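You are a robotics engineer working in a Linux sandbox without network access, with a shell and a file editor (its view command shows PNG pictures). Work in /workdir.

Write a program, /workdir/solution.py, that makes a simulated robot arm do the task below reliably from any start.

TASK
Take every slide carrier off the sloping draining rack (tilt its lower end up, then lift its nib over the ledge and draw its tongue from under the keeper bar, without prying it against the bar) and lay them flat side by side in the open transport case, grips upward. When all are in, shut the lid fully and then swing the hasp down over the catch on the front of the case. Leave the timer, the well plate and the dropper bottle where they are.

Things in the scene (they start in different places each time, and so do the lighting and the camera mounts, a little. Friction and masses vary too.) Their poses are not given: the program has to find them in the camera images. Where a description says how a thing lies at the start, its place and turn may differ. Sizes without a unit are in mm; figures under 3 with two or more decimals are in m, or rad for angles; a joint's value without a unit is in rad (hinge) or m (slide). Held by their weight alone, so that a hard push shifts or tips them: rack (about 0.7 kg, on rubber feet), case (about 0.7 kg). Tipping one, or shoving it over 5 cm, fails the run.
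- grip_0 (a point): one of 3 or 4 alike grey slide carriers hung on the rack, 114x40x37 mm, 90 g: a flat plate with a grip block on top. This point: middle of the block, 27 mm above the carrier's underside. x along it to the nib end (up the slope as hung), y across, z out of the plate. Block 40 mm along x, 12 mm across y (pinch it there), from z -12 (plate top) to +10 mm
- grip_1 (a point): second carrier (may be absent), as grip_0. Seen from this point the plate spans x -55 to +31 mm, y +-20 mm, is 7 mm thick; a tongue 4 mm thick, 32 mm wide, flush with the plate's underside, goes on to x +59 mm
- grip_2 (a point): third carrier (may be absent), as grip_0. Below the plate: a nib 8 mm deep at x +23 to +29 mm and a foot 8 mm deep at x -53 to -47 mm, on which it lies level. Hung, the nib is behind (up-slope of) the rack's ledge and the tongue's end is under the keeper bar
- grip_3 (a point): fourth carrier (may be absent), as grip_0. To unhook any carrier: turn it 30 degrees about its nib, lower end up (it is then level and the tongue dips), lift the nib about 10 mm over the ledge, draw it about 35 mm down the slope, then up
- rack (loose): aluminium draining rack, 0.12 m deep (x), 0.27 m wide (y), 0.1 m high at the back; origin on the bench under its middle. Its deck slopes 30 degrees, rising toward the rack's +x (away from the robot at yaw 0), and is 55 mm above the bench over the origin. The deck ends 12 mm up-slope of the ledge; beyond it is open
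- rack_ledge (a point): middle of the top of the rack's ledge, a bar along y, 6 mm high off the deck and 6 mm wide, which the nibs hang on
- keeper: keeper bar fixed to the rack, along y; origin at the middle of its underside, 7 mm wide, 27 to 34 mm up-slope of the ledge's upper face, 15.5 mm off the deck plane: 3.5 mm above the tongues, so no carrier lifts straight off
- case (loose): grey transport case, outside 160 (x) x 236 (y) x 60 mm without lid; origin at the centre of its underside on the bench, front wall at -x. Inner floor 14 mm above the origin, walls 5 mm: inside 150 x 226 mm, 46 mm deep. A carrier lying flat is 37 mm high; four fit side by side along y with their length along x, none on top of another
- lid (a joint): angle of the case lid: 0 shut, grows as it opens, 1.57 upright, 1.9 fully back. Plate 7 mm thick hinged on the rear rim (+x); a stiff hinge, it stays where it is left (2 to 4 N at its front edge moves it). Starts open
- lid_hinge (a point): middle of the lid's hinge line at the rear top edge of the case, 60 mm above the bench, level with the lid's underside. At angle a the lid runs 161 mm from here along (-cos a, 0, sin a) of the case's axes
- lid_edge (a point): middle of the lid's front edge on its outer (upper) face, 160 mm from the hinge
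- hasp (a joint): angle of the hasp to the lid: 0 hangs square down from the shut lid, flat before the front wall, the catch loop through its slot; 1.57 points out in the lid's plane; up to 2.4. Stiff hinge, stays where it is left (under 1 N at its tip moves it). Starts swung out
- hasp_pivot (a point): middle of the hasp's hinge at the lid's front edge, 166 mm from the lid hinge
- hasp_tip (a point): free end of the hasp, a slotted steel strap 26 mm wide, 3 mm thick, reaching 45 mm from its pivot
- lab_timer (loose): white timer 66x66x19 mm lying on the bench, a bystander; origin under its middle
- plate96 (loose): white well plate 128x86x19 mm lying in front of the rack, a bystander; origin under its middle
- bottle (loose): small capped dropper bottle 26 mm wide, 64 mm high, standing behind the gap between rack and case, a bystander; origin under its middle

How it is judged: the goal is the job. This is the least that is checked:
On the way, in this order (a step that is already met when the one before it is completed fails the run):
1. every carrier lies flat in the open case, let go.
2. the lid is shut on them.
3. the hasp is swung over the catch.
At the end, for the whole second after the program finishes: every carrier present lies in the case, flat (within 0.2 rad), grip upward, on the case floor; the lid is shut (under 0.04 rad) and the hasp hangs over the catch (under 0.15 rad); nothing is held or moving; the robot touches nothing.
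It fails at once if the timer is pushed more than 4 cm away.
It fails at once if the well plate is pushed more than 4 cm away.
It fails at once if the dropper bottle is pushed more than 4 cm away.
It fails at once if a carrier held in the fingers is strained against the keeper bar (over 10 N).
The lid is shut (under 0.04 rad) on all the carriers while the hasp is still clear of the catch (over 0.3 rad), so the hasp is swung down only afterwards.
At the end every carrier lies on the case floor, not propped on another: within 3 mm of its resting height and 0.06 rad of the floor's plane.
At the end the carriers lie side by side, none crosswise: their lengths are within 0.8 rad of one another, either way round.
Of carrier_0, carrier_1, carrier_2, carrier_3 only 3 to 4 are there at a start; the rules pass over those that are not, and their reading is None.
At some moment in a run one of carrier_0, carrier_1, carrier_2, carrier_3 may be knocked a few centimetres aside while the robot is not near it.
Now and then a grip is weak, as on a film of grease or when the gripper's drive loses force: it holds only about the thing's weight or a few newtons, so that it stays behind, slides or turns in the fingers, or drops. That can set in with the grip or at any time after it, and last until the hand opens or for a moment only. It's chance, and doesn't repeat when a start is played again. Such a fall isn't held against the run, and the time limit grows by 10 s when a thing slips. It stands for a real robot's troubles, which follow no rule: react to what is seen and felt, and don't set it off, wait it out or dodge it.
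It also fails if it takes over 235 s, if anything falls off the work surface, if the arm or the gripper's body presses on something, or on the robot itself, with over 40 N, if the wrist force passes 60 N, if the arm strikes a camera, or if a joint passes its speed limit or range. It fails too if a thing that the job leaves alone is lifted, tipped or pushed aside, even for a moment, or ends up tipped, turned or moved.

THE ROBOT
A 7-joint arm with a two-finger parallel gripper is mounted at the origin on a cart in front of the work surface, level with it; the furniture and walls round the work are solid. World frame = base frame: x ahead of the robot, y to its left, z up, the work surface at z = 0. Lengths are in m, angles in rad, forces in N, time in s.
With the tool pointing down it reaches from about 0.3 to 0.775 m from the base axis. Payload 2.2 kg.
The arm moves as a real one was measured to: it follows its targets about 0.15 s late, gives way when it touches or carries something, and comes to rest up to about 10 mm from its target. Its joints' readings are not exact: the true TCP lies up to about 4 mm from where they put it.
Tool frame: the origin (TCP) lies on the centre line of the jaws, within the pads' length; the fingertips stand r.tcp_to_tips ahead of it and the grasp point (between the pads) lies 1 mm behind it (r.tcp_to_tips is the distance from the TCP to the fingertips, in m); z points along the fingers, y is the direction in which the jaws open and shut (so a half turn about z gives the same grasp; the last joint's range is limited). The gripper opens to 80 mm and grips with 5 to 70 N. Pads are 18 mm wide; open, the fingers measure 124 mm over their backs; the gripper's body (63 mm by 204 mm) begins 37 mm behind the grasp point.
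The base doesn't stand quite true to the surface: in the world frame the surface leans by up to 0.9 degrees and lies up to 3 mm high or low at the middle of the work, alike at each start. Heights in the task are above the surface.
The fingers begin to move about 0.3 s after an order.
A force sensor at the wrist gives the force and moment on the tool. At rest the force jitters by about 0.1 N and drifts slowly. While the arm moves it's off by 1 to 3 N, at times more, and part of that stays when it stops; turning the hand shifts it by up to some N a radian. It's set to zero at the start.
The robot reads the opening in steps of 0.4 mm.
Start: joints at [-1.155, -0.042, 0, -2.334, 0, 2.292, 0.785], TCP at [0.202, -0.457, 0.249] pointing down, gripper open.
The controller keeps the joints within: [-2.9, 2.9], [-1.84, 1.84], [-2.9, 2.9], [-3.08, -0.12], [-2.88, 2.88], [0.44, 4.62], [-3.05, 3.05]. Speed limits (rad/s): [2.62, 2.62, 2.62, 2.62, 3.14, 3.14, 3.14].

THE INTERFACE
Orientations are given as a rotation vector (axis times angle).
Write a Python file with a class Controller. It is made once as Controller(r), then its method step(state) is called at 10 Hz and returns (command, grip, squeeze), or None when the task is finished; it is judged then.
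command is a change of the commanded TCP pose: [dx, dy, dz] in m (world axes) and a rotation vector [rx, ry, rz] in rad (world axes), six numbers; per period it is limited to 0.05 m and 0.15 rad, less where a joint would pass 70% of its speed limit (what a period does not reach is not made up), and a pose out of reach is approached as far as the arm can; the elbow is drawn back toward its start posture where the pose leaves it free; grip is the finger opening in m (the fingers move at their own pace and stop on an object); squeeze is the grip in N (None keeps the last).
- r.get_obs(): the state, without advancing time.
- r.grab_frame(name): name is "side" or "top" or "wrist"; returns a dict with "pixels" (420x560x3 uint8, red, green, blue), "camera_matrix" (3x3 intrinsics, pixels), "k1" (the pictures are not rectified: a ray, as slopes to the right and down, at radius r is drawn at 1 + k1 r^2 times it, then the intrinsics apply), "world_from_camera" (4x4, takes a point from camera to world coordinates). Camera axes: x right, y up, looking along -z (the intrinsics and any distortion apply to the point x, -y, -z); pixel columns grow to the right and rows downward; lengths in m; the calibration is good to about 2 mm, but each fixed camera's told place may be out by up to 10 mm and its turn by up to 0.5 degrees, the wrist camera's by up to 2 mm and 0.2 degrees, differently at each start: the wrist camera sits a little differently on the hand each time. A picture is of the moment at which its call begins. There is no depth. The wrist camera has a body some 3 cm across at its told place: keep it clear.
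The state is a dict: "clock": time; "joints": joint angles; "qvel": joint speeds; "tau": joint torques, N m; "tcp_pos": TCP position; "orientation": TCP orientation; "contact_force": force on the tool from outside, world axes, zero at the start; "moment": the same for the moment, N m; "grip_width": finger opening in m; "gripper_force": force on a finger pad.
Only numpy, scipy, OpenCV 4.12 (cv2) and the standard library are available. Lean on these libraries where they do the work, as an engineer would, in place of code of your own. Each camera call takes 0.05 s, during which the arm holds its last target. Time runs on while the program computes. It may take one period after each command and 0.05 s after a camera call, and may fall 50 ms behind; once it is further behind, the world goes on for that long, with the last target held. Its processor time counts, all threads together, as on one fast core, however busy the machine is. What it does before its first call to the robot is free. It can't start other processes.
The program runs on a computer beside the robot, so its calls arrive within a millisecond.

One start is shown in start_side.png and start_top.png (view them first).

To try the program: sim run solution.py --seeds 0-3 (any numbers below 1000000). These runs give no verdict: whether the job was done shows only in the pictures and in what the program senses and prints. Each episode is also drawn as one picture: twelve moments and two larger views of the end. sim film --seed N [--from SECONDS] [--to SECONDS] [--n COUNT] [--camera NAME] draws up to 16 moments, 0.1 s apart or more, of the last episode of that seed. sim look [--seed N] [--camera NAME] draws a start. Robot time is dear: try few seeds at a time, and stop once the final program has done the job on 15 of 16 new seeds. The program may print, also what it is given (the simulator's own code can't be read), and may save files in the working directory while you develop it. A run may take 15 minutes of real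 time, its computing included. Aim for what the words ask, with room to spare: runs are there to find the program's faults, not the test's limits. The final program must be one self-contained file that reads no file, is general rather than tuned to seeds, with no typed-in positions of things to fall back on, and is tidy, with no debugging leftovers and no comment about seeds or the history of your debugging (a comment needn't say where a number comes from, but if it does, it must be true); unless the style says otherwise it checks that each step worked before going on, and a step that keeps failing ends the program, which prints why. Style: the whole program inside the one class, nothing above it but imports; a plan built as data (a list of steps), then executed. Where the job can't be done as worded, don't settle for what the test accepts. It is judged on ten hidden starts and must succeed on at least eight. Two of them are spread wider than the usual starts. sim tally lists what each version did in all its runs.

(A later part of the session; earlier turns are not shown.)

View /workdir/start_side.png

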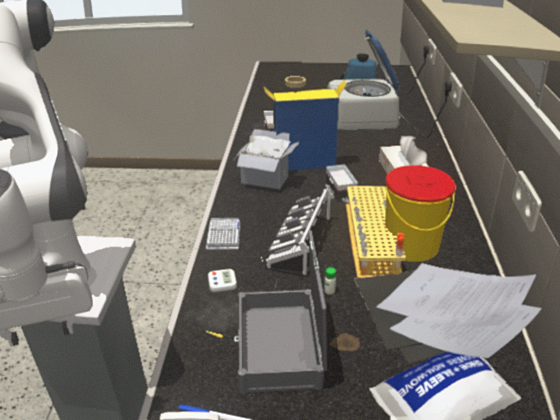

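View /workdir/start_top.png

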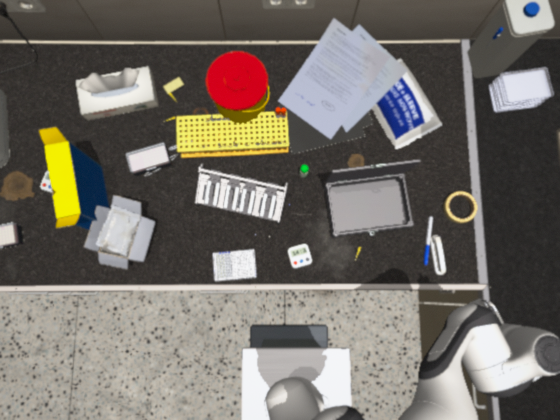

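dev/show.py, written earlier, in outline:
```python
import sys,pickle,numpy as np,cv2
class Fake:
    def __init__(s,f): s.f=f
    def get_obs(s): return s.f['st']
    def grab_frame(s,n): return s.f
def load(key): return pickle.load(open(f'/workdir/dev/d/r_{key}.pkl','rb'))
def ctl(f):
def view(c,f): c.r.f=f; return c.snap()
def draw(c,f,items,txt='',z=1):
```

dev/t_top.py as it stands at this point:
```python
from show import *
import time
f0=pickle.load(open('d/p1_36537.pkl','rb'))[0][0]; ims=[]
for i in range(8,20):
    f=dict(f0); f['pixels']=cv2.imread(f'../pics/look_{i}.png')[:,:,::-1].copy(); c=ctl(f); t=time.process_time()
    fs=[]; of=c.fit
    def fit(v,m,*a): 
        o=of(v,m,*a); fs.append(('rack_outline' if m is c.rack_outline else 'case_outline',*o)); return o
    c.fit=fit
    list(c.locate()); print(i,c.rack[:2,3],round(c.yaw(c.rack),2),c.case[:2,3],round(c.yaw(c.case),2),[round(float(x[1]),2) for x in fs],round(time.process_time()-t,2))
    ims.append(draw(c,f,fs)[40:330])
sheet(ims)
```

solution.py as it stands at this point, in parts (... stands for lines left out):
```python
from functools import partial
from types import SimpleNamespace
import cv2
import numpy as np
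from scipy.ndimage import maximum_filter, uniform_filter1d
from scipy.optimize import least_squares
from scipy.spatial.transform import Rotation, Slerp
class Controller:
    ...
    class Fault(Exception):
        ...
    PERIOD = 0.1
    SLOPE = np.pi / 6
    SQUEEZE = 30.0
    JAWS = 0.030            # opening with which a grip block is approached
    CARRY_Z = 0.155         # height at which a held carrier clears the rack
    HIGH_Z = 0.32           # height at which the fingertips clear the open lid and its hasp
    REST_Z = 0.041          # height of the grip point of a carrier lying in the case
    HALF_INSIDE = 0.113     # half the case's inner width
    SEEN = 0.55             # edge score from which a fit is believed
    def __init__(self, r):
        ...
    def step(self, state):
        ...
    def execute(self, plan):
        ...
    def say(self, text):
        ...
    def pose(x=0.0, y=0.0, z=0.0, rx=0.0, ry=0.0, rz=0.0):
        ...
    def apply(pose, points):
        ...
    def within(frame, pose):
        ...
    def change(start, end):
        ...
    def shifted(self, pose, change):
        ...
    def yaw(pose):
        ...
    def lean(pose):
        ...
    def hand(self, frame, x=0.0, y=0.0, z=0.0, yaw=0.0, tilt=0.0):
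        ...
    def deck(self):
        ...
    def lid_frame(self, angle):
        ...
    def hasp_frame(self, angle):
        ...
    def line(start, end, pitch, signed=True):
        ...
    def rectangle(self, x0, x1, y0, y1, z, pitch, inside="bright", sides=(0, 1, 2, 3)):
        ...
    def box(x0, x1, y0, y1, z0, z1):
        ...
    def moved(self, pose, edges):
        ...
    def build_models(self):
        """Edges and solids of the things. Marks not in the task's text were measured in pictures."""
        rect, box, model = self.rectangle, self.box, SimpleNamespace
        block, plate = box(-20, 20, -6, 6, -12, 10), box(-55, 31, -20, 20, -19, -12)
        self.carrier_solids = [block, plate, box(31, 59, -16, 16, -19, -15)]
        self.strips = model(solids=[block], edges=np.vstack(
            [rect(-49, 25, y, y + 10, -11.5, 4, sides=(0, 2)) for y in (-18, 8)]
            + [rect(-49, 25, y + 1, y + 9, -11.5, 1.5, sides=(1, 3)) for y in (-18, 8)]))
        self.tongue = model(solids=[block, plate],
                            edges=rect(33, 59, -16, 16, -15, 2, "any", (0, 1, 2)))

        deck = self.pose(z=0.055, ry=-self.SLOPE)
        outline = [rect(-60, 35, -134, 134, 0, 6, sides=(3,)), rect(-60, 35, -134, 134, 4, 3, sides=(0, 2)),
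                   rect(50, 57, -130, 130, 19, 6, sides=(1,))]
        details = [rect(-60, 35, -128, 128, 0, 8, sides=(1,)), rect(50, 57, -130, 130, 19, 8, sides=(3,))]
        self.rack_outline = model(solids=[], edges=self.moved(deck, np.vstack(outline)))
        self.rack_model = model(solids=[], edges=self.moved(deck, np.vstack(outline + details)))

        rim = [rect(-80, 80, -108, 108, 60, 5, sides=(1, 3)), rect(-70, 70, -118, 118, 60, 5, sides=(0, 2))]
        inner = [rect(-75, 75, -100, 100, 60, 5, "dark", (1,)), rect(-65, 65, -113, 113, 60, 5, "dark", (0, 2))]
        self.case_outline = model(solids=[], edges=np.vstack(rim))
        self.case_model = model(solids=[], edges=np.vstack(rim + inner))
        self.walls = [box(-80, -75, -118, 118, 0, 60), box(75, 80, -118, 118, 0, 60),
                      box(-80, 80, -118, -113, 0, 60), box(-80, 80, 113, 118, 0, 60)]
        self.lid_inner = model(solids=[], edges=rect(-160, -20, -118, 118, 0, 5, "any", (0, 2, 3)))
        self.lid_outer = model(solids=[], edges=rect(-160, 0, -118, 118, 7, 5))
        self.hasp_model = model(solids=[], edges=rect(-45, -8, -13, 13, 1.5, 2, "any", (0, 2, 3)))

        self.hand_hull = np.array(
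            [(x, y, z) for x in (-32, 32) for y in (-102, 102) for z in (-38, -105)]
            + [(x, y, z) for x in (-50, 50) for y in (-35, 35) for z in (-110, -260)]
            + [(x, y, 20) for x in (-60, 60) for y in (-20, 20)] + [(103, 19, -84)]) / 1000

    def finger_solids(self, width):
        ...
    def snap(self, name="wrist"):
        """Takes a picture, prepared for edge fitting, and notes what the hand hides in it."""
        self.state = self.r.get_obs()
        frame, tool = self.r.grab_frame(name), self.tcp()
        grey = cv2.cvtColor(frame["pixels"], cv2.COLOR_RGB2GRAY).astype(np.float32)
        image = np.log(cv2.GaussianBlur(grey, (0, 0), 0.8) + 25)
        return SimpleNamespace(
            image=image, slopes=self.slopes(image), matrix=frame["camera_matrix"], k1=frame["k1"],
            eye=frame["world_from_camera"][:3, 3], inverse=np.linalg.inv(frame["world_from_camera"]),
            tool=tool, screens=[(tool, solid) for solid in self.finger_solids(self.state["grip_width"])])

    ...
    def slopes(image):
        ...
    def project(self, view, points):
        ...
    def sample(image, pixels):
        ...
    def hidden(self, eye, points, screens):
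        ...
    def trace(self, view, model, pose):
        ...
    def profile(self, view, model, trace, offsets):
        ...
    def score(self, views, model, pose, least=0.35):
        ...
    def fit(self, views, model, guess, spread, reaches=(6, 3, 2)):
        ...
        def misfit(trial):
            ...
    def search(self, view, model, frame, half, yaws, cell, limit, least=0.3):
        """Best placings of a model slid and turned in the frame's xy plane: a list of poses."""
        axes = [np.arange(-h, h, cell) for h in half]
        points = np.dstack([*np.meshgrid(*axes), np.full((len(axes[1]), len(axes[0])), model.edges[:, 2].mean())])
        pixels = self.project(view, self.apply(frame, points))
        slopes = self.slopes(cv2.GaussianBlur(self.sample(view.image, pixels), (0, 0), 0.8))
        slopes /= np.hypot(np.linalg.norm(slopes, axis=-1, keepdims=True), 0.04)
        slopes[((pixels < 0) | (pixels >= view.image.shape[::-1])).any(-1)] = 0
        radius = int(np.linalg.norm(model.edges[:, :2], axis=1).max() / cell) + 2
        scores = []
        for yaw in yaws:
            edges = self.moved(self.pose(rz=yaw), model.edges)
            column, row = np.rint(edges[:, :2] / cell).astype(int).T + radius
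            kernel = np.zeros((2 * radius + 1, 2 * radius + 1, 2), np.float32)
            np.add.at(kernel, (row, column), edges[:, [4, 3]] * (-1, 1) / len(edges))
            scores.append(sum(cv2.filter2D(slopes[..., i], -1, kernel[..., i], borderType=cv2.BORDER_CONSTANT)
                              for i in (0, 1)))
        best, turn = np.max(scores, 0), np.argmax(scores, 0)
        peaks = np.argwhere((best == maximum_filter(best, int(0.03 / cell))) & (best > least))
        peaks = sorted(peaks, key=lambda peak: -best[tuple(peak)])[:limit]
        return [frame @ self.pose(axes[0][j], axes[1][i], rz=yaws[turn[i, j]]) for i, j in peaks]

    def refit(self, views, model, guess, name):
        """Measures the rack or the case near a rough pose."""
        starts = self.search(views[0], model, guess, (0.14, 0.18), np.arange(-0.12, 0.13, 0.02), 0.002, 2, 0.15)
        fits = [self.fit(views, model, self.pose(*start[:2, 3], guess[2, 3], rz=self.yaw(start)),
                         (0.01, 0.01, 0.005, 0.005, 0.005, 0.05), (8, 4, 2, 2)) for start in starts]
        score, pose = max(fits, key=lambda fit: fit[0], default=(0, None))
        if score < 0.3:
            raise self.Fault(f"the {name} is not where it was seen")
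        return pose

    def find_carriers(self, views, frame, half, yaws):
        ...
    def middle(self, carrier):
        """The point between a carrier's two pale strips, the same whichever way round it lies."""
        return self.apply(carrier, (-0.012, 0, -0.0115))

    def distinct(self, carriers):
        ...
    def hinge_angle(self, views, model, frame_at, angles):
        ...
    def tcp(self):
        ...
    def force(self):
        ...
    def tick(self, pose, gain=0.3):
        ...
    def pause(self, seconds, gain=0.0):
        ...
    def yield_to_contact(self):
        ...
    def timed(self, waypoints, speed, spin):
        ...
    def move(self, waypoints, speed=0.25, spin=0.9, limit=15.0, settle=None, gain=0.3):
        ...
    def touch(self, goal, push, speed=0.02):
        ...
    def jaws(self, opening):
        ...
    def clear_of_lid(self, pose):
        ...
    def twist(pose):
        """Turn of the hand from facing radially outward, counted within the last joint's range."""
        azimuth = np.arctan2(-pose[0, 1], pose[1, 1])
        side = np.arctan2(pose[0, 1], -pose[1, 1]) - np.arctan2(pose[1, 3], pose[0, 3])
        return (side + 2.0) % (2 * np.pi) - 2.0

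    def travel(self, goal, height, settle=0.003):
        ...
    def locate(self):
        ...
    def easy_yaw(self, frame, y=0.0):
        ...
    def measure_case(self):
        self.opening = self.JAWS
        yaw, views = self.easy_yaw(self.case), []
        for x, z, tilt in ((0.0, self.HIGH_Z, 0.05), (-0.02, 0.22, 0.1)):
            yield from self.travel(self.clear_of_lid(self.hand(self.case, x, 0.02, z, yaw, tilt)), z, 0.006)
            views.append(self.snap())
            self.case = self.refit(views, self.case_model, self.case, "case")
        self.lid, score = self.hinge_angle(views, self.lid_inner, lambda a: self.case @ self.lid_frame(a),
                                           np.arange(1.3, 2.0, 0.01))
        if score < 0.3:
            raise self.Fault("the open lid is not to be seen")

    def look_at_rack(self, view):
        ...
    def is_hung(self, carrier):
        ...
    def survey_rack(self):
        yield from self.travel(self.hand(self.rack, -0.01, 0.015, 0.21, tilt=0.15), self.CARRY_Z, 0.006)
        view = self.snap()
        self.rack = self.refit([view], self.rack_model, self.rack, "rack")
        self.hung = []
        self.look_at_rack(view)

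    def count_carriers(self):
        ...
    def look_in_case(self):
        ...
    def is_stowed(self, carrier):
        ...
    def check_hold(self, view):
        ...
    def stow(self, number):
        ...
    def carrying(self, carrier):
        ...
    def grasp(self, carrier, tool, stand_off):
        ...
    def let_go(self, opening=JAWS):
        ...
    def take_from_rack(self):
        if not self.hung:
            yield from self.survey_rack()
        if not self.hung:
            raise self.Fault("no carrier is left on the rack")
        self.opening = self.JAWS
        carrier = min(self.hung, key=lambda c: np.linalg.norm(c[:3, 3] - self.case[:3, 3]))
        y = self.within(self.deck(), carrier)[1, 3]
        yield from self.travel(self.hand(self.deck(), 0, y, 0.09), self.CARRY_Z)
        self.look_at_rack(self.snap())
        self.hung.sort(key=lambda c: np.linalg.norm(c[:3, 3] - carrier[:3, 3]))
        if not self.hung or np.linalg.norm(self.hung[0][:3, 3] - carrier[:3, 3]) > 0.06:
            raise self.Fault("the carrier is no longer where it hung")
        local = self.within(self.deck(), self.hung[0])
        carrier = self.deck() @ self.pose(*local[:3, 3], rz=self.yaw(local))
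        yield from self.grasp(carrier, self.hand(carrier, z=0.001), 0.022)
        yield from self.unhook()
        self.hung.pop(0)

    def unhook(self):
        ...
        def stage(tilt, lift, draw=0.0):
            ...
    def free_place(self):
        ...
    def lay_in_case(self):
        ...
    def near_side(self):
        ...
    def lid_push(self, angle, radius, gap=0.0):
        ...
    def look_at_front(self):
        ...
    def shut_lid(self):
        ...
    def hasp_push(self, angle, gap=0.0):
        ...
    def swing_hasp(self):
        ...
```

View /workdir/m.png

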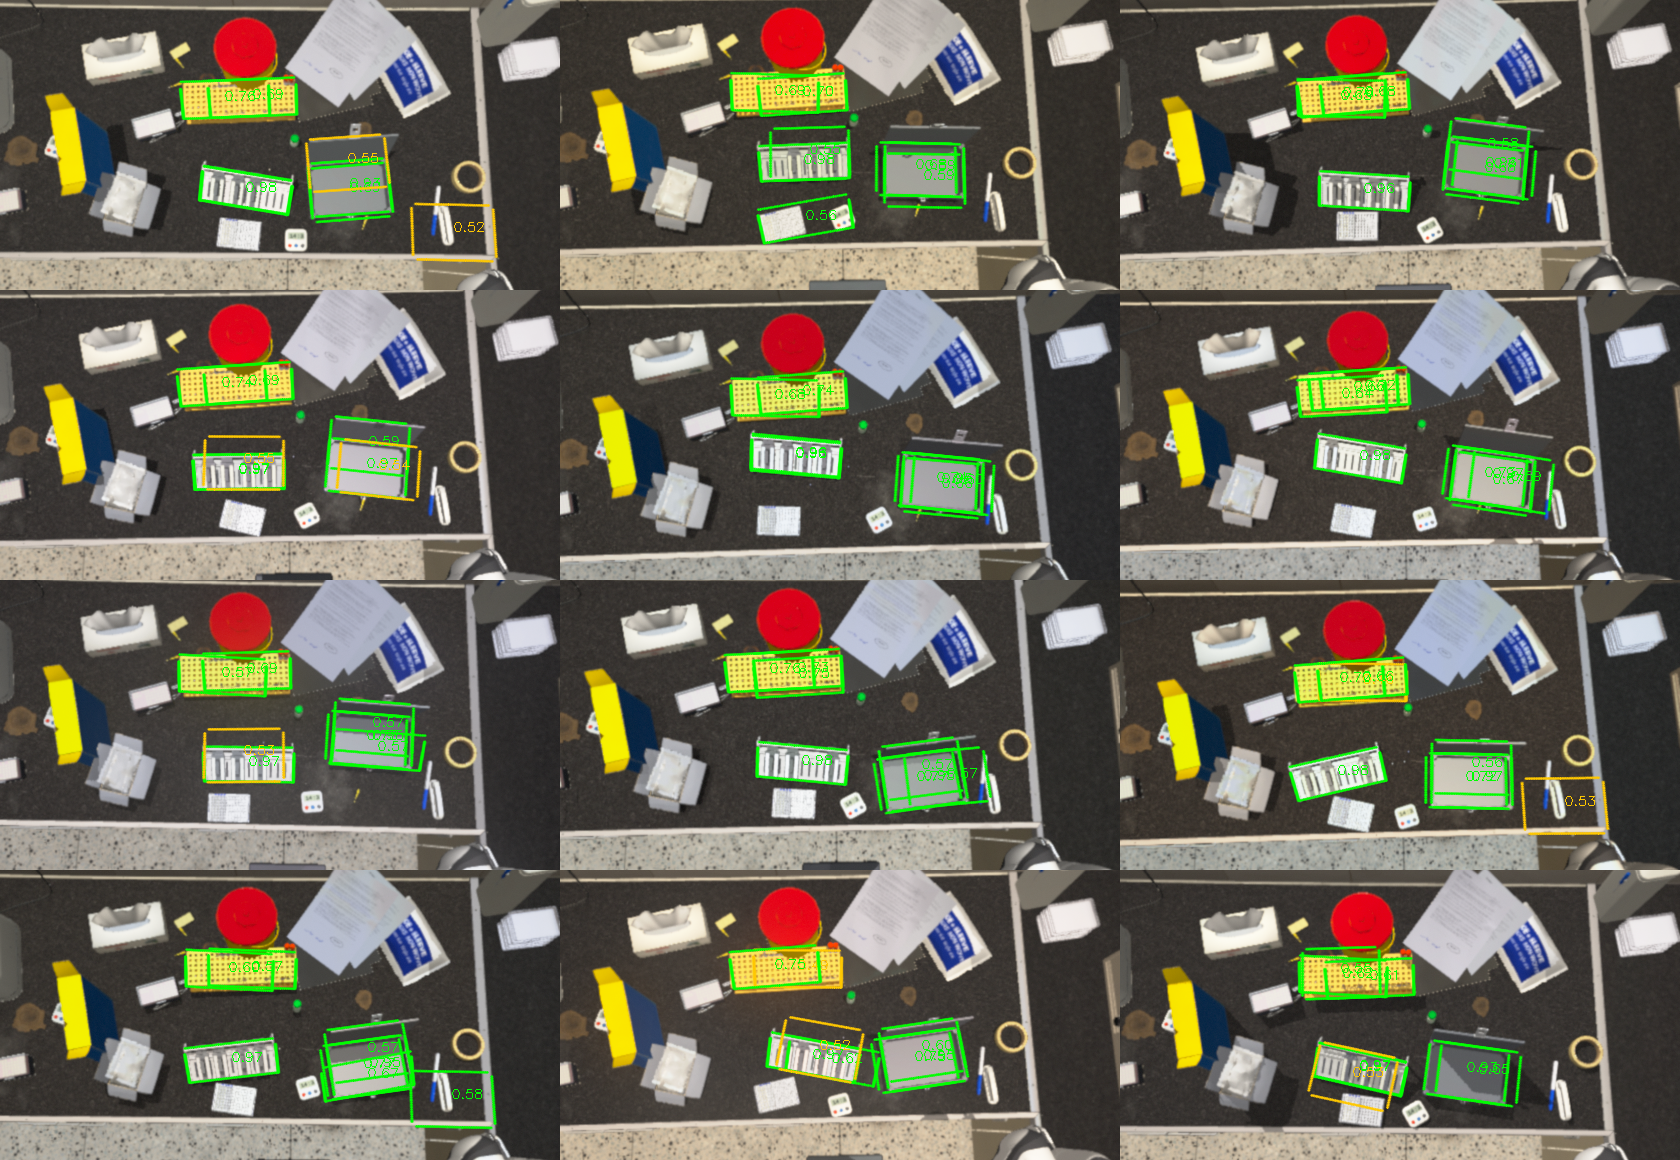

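```bash
cd /workdir/dev; cat > t_w.py <<'E'
from show import *
import time
fr=pickle.load(open('d/p1_36537.pkl','rb'))[0]; c=ctl(fr[0]); list(c.locate()); ims=[]
w=[f for f in fr if f['name']=='wrist'][1:]
for i,f in enumerate(w):
    v=view(c,f); t=time.process_time()
    if i<4:
        p=c.refit([v],c.case_model,c.case,'case'); a,sc=c.hinge_angle([v],c.lid_inner,lambda a:p@c.lid_frame(a),np.arange(1.3,2,.01))
        it=[('case_model',c.score([v],c.case_model,p),p),('lid_inner',sc,p@c.lid_frame(a))]; print(p[:3,3]*1e3,c.yaw(p),p[:2,2],a,sc)
    else:
        p=c.refit([v],c.rack_model,c.rack,'rack'); c.rack=p; c.hung=[]; c.look_at_rack(v); print(p[:3,3]*1e3,c.yaw(p),p[:2,2])
        for h in c.hung: print('   ',h[:3,3]*1e3,c.change(np.eye(4),c.within(c.deck(),h))*1e3)
        it=[('rack_model',c.score([v],c.rack_model,p),p)]+[('strips',c.score([v],c.strips,h),h) for h in c.hung]
    print('t',time.process_time()-t)
    ims.append(draw(c,f,it))
sheet(ims)
for y in (0,1,-1,2,-2): print(y,c.twist(c.hand(np.eye(4),.5,0,.2,y)))
print(c.twist(c.pose(*fr[0]['st']['tcp_pos'],*fr[0]['st']['orientation'])))
E
python3 t_w.py
```

View /workdir/m.png

```text
[ 529.218 -139.971    2.204] 0.08630604264375265 [-0.005 -0.   ] 1.7400000000000004 0.906903835330685
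t 0.13170724999999983
[ 529.921 -140.021    2.013] 0.08340512305131764 [-0.006  0.002] 1.7400000000000004 0.8308565743228848
t 0.11357124900000004
[ 528.463 -141.596    2.501] 0.08886245798936146 [-0.    -0.002] 1.5900000000000003 0.6559535019310301
t 0.11426026600000005
[ 527.734 -140.366    1.012] 0.08607167634523803 [-0.005  0.001] 1.7500000000000004 0.7486880609562786
t 0.11413670400000031
[525.716 166.17   -0.6  ] -0.15528998921504628 [-0.005 -0.   ]
    [520.726 251.85   83.339] [ -0.959  83.97   33.955  19.443 -81.146  -8.298]
    [506.366 143.56   77.67 ] [ -1.543 -25.244  27.872   3.936 -23.84    4.842]
t 0.22702039500000026
[521.033 157.744   5.209] -0.15565962226745522 [-0.002 -0.   ]
    [512.513 193.781  81.37 ] [ -1.415  34.342  25.252   2.863 -72.927   3.303]
    [506.296 143.813  78.611] [ -1.391 -15.987  22.095  -5.814 -34.565   6.093]
    [521.051 251.898  82.435] [ -1.402  93.082  26.42   39.572 -81.613  -9.549]
t 0.20664974600000008
Traceback (most recent call last):
  File "/workdir/dev/t_w.py", line 11, in <module>
    p=c.refit([v],c.rack_model,c.rack,'rack'); c.rack=p; c.hung=[]; c.look_at_rack(v); print(p[:3,3]*1e3,c.yaw(p),p[:2,2])
  File "/workdir/solution.py", line 316, in refit
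    raise self.Fault(f"the {name} is not where it was seen")
solution.Controller.Fault: the rack is not where it was seen
```

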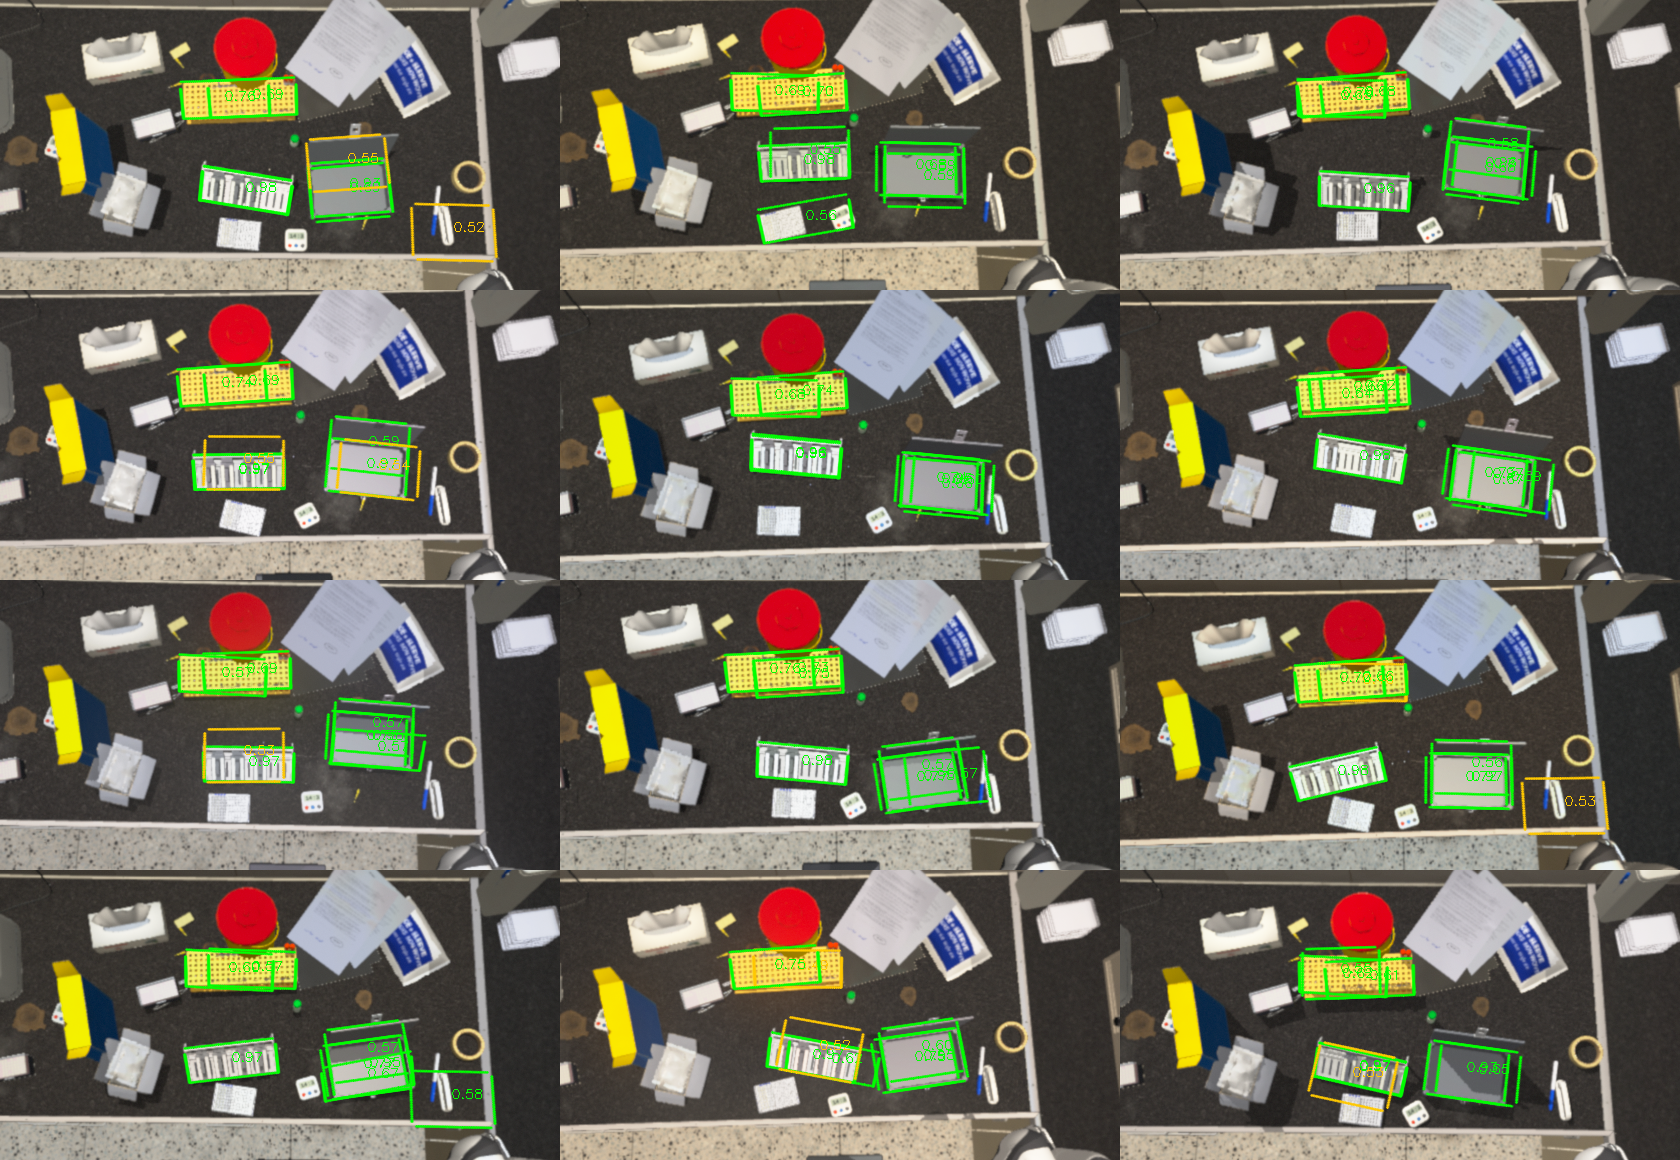

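```bash
cd /workdir; python3 - <<'E'
s=open('solution.py').read()
s=s.replace('''        image = np.log(cv2.GaussianBlur(grey, (0, 0), 0.8) + 25)
        return SimpleNamespace(
            image=image, slopes=self.slopes(image), matrix''','''        grey = cv2.GaussianBlur(grey, (0, 0), 0.8) + 25
        level = cv2.blur(cv2.dilate(grey, np.ones((9, 9))), (5, 5))
        return SimpleNamespace(
            image=np.log(grey), slopes=self.slopes(grey) / level[..., None], matrix''')
s=s.replace('''        self.rack_model = model(solids=[], edges=self.moved(deck, np.vstack(outline + details)))''','''        self.deck_model = model(solids=[], edges=np.vstack(outline + details))''')
s=s.replace('''        fits = [self.fit(views, model, self.pose(*start[:2, 3], guess[2, 3], rz=self.yaw(start)),
                         (0.01, 0.01, 0.005, 0.005, 0.005, 0.05), (8, 4, 2, 2)) for start in starts]
''','''        level = [self.shifted(guess, (*(start - guess)[:2, 3], 0, 0, 0, self.yaw(start) - self.yaw(guess)))
                 for start in starts]
        fits = [self.fit(views, model, start, (0.01, 0.01, 0.01, 0.01, 0.005, 0.05), (12, 6, 3, 2)) for start in level]
''')
s=s.replace('''        self.rack = self.refit([view], self.rack_model, self.rack, "rack")
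''','''        deck = self.refit([view], self.deck_model, self.deck(), "rack")
        self.rack = deck @ np.linalg.inv(self.within(self.rack, self.deck()))
''')
open('solution.py','w').write(s)
E
cd dev; python3 - <<'E'
s=open('t_w.py').read()
s=s.replace("p=c.refit([v],c.rack_model,c.rack,'rack'); c.rack=p;","p=c.refit([v],c.deck_model,c.deck(),'rack'); c.rack=p@np.linalg.inv(c.within(c.rack,c.deck()));").replace("'rack_model',c.score([v],c.rack_model","'deck_model',c.score([v],c.deck_model")
open('t_w.py','w').write(s)
E
python3 t_w.py
```

View /workdir/m.png

```text
[ 529.229 -139.986    2.252] 0.08510225106289371 [-0.004  0.003] 1.7400000000000004 0.8546253070909655
t 0.12812975700000018
[ 530.03  -140.037    1.876] 0.0819737856522797 [-0.005  0.004] 1.7400000000000004 0.7750037223468011
t 0.11568530899999985
[ 528.586 -141.344    2.328] 0.08832492309685207 [ 0.    -0.003] 1.6000000000000003 0.6365442297054889
t 0.11916305800000004
[ 527.839 -140.296    0.946] 0.08605307296019825 [-0.005  0.001] 1.7500000000000004 0.7102397656690149
t 0.11682330200000024
[525.692 165.983  53.486] -0.15614846485097966 [-0.498  0.078]
    [513.503 193.428  78.774] [ -1.345  25.228  30.05   -4.005 -37.722   2.312]
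    [521.591 251.965  81.197] [ -1.086  84.312  32.679  28.512 -64.577  -6.478]
    [506.741 143.236  76.293] [ -1.622 -25.406  27.362   2.767 -21.509   3.574]
t 0.20853908499999996
[525.989 166.145  54.355] -0.1567033384297592 [-0.501  0.078]
    [512.997 193.645  80.299] [ -1.618  25.175  31.013  -0.205 -55.726   2.218]
    [506.591 143.576  77.539] [ -1.735 -25.285  27.943 -13.947 -25.215   7.119]
    [522.051 252.085  80.515] [ -1.662  84.312  31.214  41.996 -55.676  -7.582]
t 0.2172960709999998
[544.447 170.247  48.111] -0.15736069914896003 [-0.502  0.078]
t 0.20283743600000026
[525.851 164.3    58.633] -0.15883786714457465 [-0.502  0.079]
    [516.733 192.417  79.529] [ -0.974  26.358  24.793 -36.601  14.322  -5.788]
    [525.586 251.53   81.042] [-0.729 86.129 26.317 16.262 53.214  1.471]
    [508.642 142.006  79.166] [ -1.171 -24.699  24.564 -13.473   7.117  -8.155]
t 0.2043601960000001
[524.858 166.286  54.343] -0.15385781516596186 [-0.503  0.077]
    [522.089 252.022  83.854] [  1.346  84.345  33.366   9.332 -35.25   -5.647]
    [513.277 193.696  80.639] [ -0.091  25.353  30.563  -5.488 -21.35    0.384]
t 0.19836431399999999
0 3.141592653589793
1 4.141592653589793
-1 2.141592653589793
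2 -1.1415926535897931
-2 1.1415926535897931
-1.1542198615988042e-05
```

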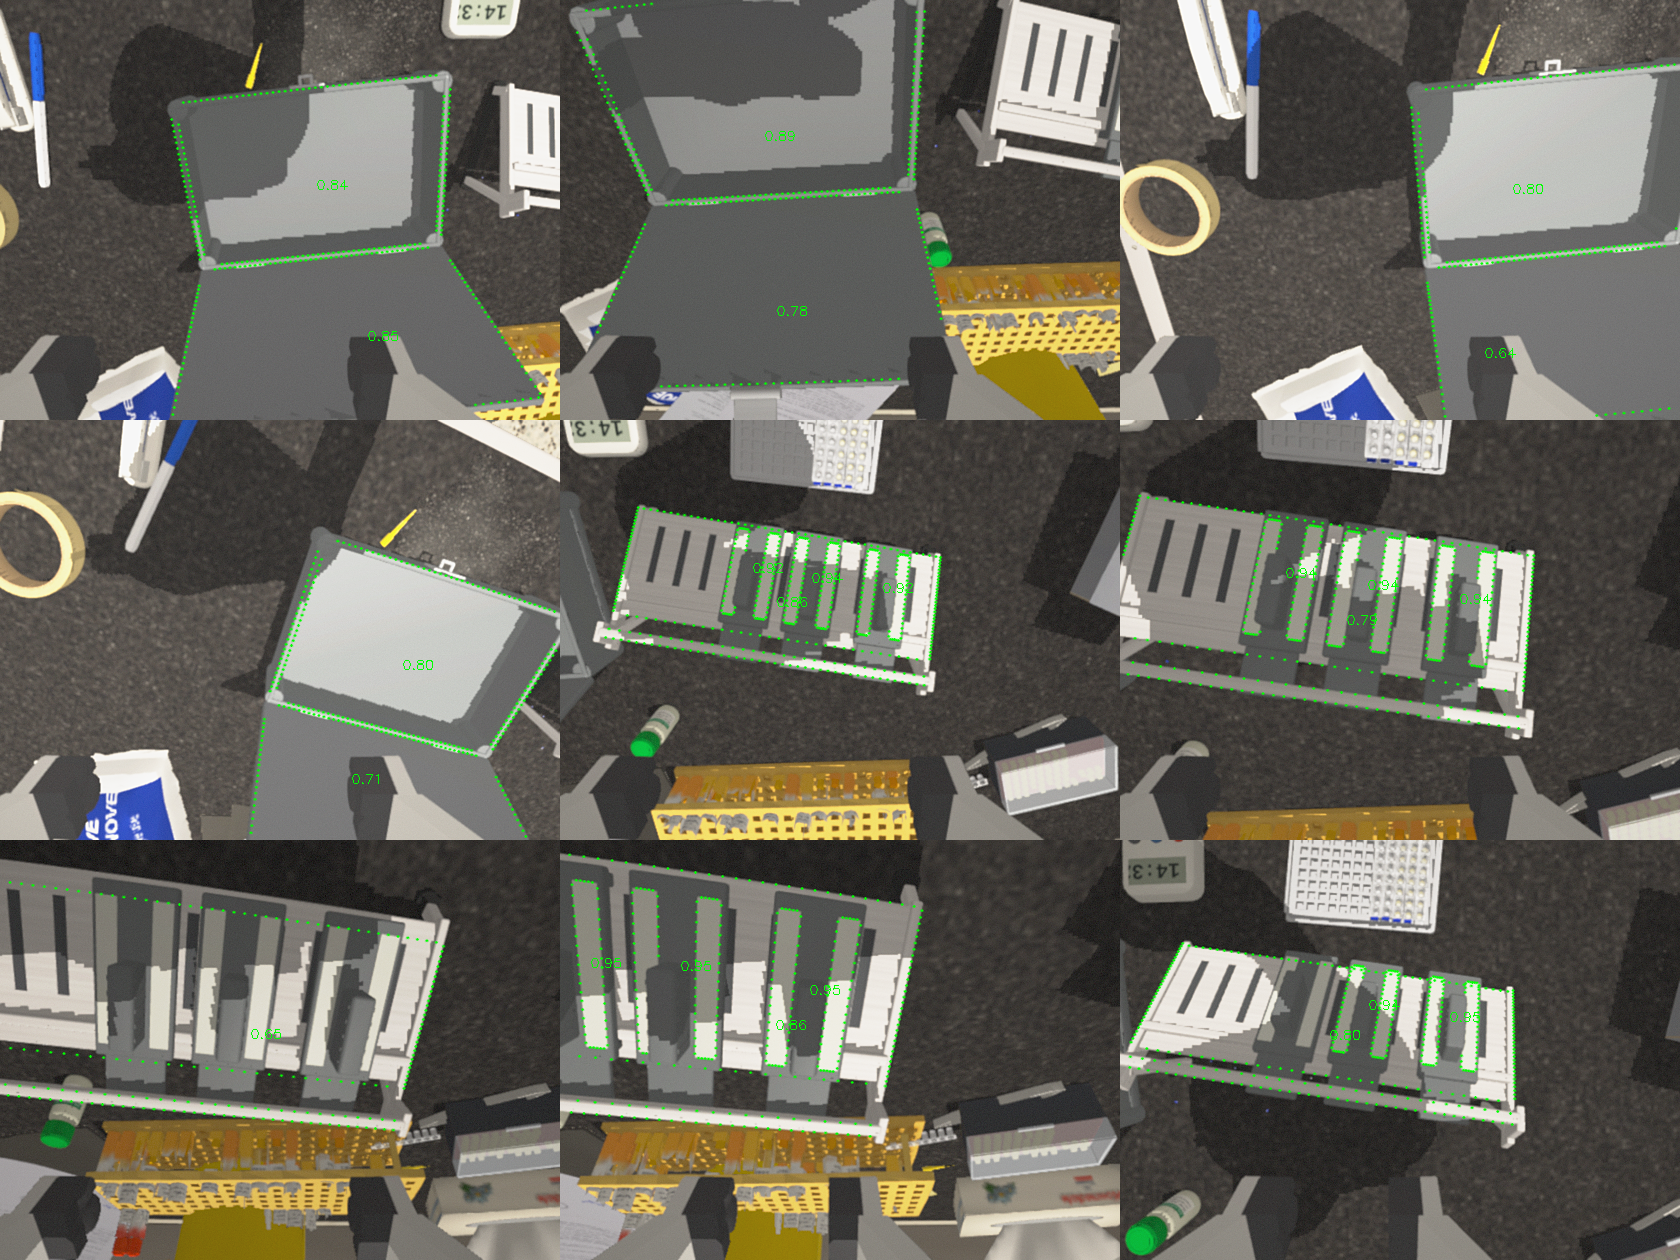

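```bash
cd /workdir; python3 - <<'E'
s=open('solution.py').read()
old=s[s.index('        axes = [np.arange(-h, h, cell)'):s.index('        pixels = self.project(view, self.apply(frame, points))')]
s=s.replace(old,'''        axes, level = [np.arange(-h, h, cell) for h in half], model.edges[:, 2].mean()
        points = np.dstack([*np.meshgrid(*axes), np.full((len(axes[1]), len(axes[0])), level)])
        eye = self.apply(np.linalg.inv(frame), view.eye)
''')
s=s.replace('''        radius = int(np.linalg.norm(model.edges[:, :2], axis=1).max() / cell) + 2
''','')
s=s.replace('''            column, row = np.rint(edges[:, :2] / cell).astype(int).T + radius
''','''            rays = edges[:, :3] - eye
            cells = np.rint((eye + rays * (level - eye[2]) / rays[:, 2:])[:, :2] / cell).astype(int)
            radius = abs(cells).max()
            column, row = cells.T + radius
''')
s=s.replace("0.002, 2, 0.15)","0.002, 4, 0.15)").replace("int(0.03 / cell))","int(0.02 / cell))")
open('solution.py','w').write(s)
E
cd dev; cat > cal.py <<'E'
from show import *
from scipy.optimize import least_squares
from types import SimpleNamespace as NS
fr=pickle.load(open('d/p1_36537.pkl','rb'))[0]; c=ctl(fr[0]); list(c.locate())
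w=[f for f in fr if f['name']=='wrist'][5:]; V=[view(c,f) for f in w]
D=c.refit(V[1:2],c.deck_model,c.deck(),'r')
names='x0 x1 yin yout lo loz hi rail railz k0 k1 kz0 kz1 cz'.split()
def models(d):
    x0,x1,yi,yo,lo,loz,hi,rail,rz,k0,k1,kz0,kz1,cz=d
    L=lambda a,b,n: c.line(a,b,np.linalg.norm(np.subtract(a,b))/n)
    st=[]
    for a,b in ((-yo,-yi),(yi,yo)):
        z=-11.5; st+=[L((x0,a,z),(x1,a,z),20),L((x1,b,z),(x0,b,z),20),L((x1,a+2,z),(x1,b-2,z),6),L((x0,b-2,z),(x0,a+2,z),6)]
    dk=[L((lo,120,loz),(lo,-120,loz),40),L((35,-120,0),(35,-60,0),30),L((-55,-rail,rz),(30,-rail,rz),30),L((30,rail,rz),(-55,rail,rz),30),L((k1,-120,kz1),(k1,120,kz1),40),L((k0,120,kz0),(k0,-120,kz0),40)]
    return NS(edges=np.vstack(st),solids=c.strips.solids),NS(edges=np.vstack(dk),solids=[])
d0=np.array([-49,25,8,18,-60,0,35,134,4,50,57,19,19,27.])
x=np.r_[d0,-25.3,25.2,84.3,np.zeros(30)]
sg=np.r_[np.ones(14)*3,5,5,5,np.tile([2,2,2,5,5,5],5)]; x00=x.copy()
def items(x):
    S,K=models(x[:14])
    for i,v in enumerate(V):
        P=D@c.pose(*x[17+6*i:23+6*i]/1e3)
        yield v,K,P
        for y in x[14:17]: yield v,S,P@c.pose(0,y/1e3,x[13]/1e3)
for reach in (8,5,3,2,2):
    M=[]; off=np.arange(-reach,reach+.01,.1)
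    for v,m,P in items(x):
        tr=c.trace(v,m,P); a,sl=c.profile(v,m,tr,off); s=np.where(a>.8*sl,a,0); g=s.max(1)>.02
        wt=np.maximum(s-.7*s.max(1,keepdims=True),0)+1e-12; o=(wt*off).sum(1)/wt.sum(1)
        M.append((tr[0][g],(tr[1]+o[:,None]*tr[2])[g],tr[2][g]))
    def res(x): return np.concatenate([((c.project(v,c.apply(P,m.edges[i,:3]))-p)*n).sum(1) for (v,m,P),(i,p,n) in zip(items(x),M)]+[(x-x00)/sg])
    r=least_squares(res,x,loss='soft_l1',f_scale=.3); x=r.x
print(dict(zip(names,x[:14].round(2)))); print(x[14:17],x[17:].reshape(5,6),np.median(abs(r.fun)))
E
python3 cal.py
```

```text
{'x0': np.float64(-49.26), 'x1': np.float64(23.67), 'yin': np.float64(8.15), 'yout': np.float64(18.07), 'lo': np.float64(-59.37), 'loz': np.float64(1.08), 'hi': np.float64(35.0), 'rail': np.float64(134.16), 'railz': np.float64(4.0), 'k0': np.float64(49.87), 'k1': np.float64(57.28), 'kz0': np.float64(23.59), 'kz1': np.float64(21.64), 'cz': np.float64(28.98)}
[-24.405  25.818  85.763] [[ -0.597  -0.946  -0.299  12.599   0.262  -0.41 ]
 [ -0.033  -0.812   0.394  10.773  -7.109  -0.373]
 [  1.323  -1.25    0.852   2.235 -11.087  -1.271]
 [  1.576  -1.464   1.347   2.025 -12.758  -1.453]
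 [ -0.556  -0.861   0.78   12.425   0.202  -0.632]] 0.12141983826908526
```

```bash
cd /workdir; python3 - <<'E'
s=open('solution.py').read()
s=s.replace('''            [rect(-49, 25, y, y + 10, -11.5, 4, sides=(0, 2)) for y in (-18, 8)]
            + [rect(-49, 25, y + 1, y + 9, -11.5, 1.5, sides=(1, 3)) for y in (-18, 8)]))''','''            [rect(-48.5, 24.5, y - 5, y + 5, -11, 4, sides=(0, 2)) for y in (-13.1, 13.1)]
            + [rect(-48.5, 24.5, y - 4, y + 4, -11, 1.5, sides=(1, 3)) for y in (-13.1, 13.1)]))''')
s=s.replace("-130, 130, 19,","-130, 130, 22,").replace("rect(-60, 35,","rect(-59.5, 35,").replace("(-0.012, 0, -0.0115)","(-0.012, 0, -0.011)")
s=s.replace('''        self.opening = self.JAWS
        yaw, views''','''        yaw, views''').replace("(0.0, self.HIGH_Z, 0.05), (-0.02, 0.22, 0.1)","(0.0, self.HIGH_Z, 0.12), (-0.02, 0.22, 0.1)")
s=s.replace("        azimuth = np.arctan2(-pose[0, 1], pose[1, 1])\n","")
open('solution.py','w').write(s)
E
cd dev; python3 t_w.py | tail -32; cd ..; sim run dev/wrap.py --seeds 0
```

```text
t 0.20513814399999974
[ 527.839 -140.296    0.946] 0.08605307296019825 [-0.005  0.001] 1.7500000000000004 0.7102397656690149
t 0.20150192899999997
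[525.618 165.926  53.626] -0.15613460257974787 [-0.495  0.076]
    [515.184 192.985  76.929] [-0.882 25.171 27.382  1.774 16.631 -0.146]
    [507.526 142.803  76.537] [ -0.872 -25.592  27.04   30.742  14.943  -3.85 ]
    [522.877 252.152  80.433] [ -0.511  84.824  31.077   5.421 -24.131   0.327]
t 0.3386695679999998
[525.751 166.035  54.333] -0.15738928063261046 [-0.499  0.075]
    [507.127 143.301  78.29 ] [ -0.715 -25.26   28.268  18.07    1.006  -0.708]
    [514.656 193.104  78.919] [-0.717 25.11  28.796 13.032 -2.981 -0.217]
    [523.227 252.377  80.046] [ -0.862  84.999  29.947  11.836 -17.943   0.511]
t 0.3535159320000001
[526.384 164.847  56.082] -0.1582040210533963 [-0.499  0.077]
    [515.726 192.908  79.432] [-1.104 26.089 27.647 -9.529 -7.098 -1.625]
    [525.086 252.128  79.731] [-1.029 86.045 27.822 -4.522  2.124  2.986]
    [507.877 143.025  79.063] [ -1.198 -24.408  27.38    3.348 -14.91    1.341]
t 0.3373935989999999
[526.398 164.858  56.641] -0.15774369516858008 [-0.499  0.078]
    [515.543 192.515  80.102] [-1.137 25.638 27.83   6.318 -6.617 -2.261]
    [524.827 251.632  80.254] [ -1.162  85.48   27.957  18.904 -10.575  -0.482]
t 0.33007485599999997
[525.012 166.07   54.655] -0.15618900104157482 [-0.497  0.073]
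    [522.902 252.19   81.963] [  0.317  84.918  30.914   1.288 -15.201  -1.011]
    [514.018 193.268  79.084] [-0.791 25.317 28.562  1.534 -2.803 -0.468]
t 0.3338878540000003
0 3.141592653589793
1 4.141592653589793
-1 2.141592653589793
2 -1.1415926535897931
-2 1.1415926535897931
-1.1542198615988042e-05
seed 0: ran (89.52 s, 1.42 s of it while the program computed)
  peaks (forces smoothed over 0.04 s; joint_speed as a share of its limit): {'wrist_N': 19.18, 'joint_speed': 0.7}
  printed:
    [  0.1 s] find the rack and the case: done
    [  8.4 s]   lid_inner 1.75 score 0.83
    [  8.4 s] measure the case: done
    [ 10.9 s] 3 carriers on the rack
    [ 10.9 s] count the carriers: done
    [ 39.1 s] stow carrier 1: done
    [ 39.1 s] stow carrier 2: done
    [ 68.2 s] stow carrier 3: done
    [ 68.2 s] stow carrier 4: done
    [ 78.0 s] shut the lid: try 1 failed: met 35 N of resistance
    [ 78.1 s] shut the lid: try 2 failed: met 26 N of resistance
    [ 88.2 s] shut the lid: try 3 failed: met 18 N of resistance
    [ 88.2 s] stopping: could not shut the lid
    key 36537
seed 0 drawn, picture: /workdir/pics/film_3_0.png
1 run
```

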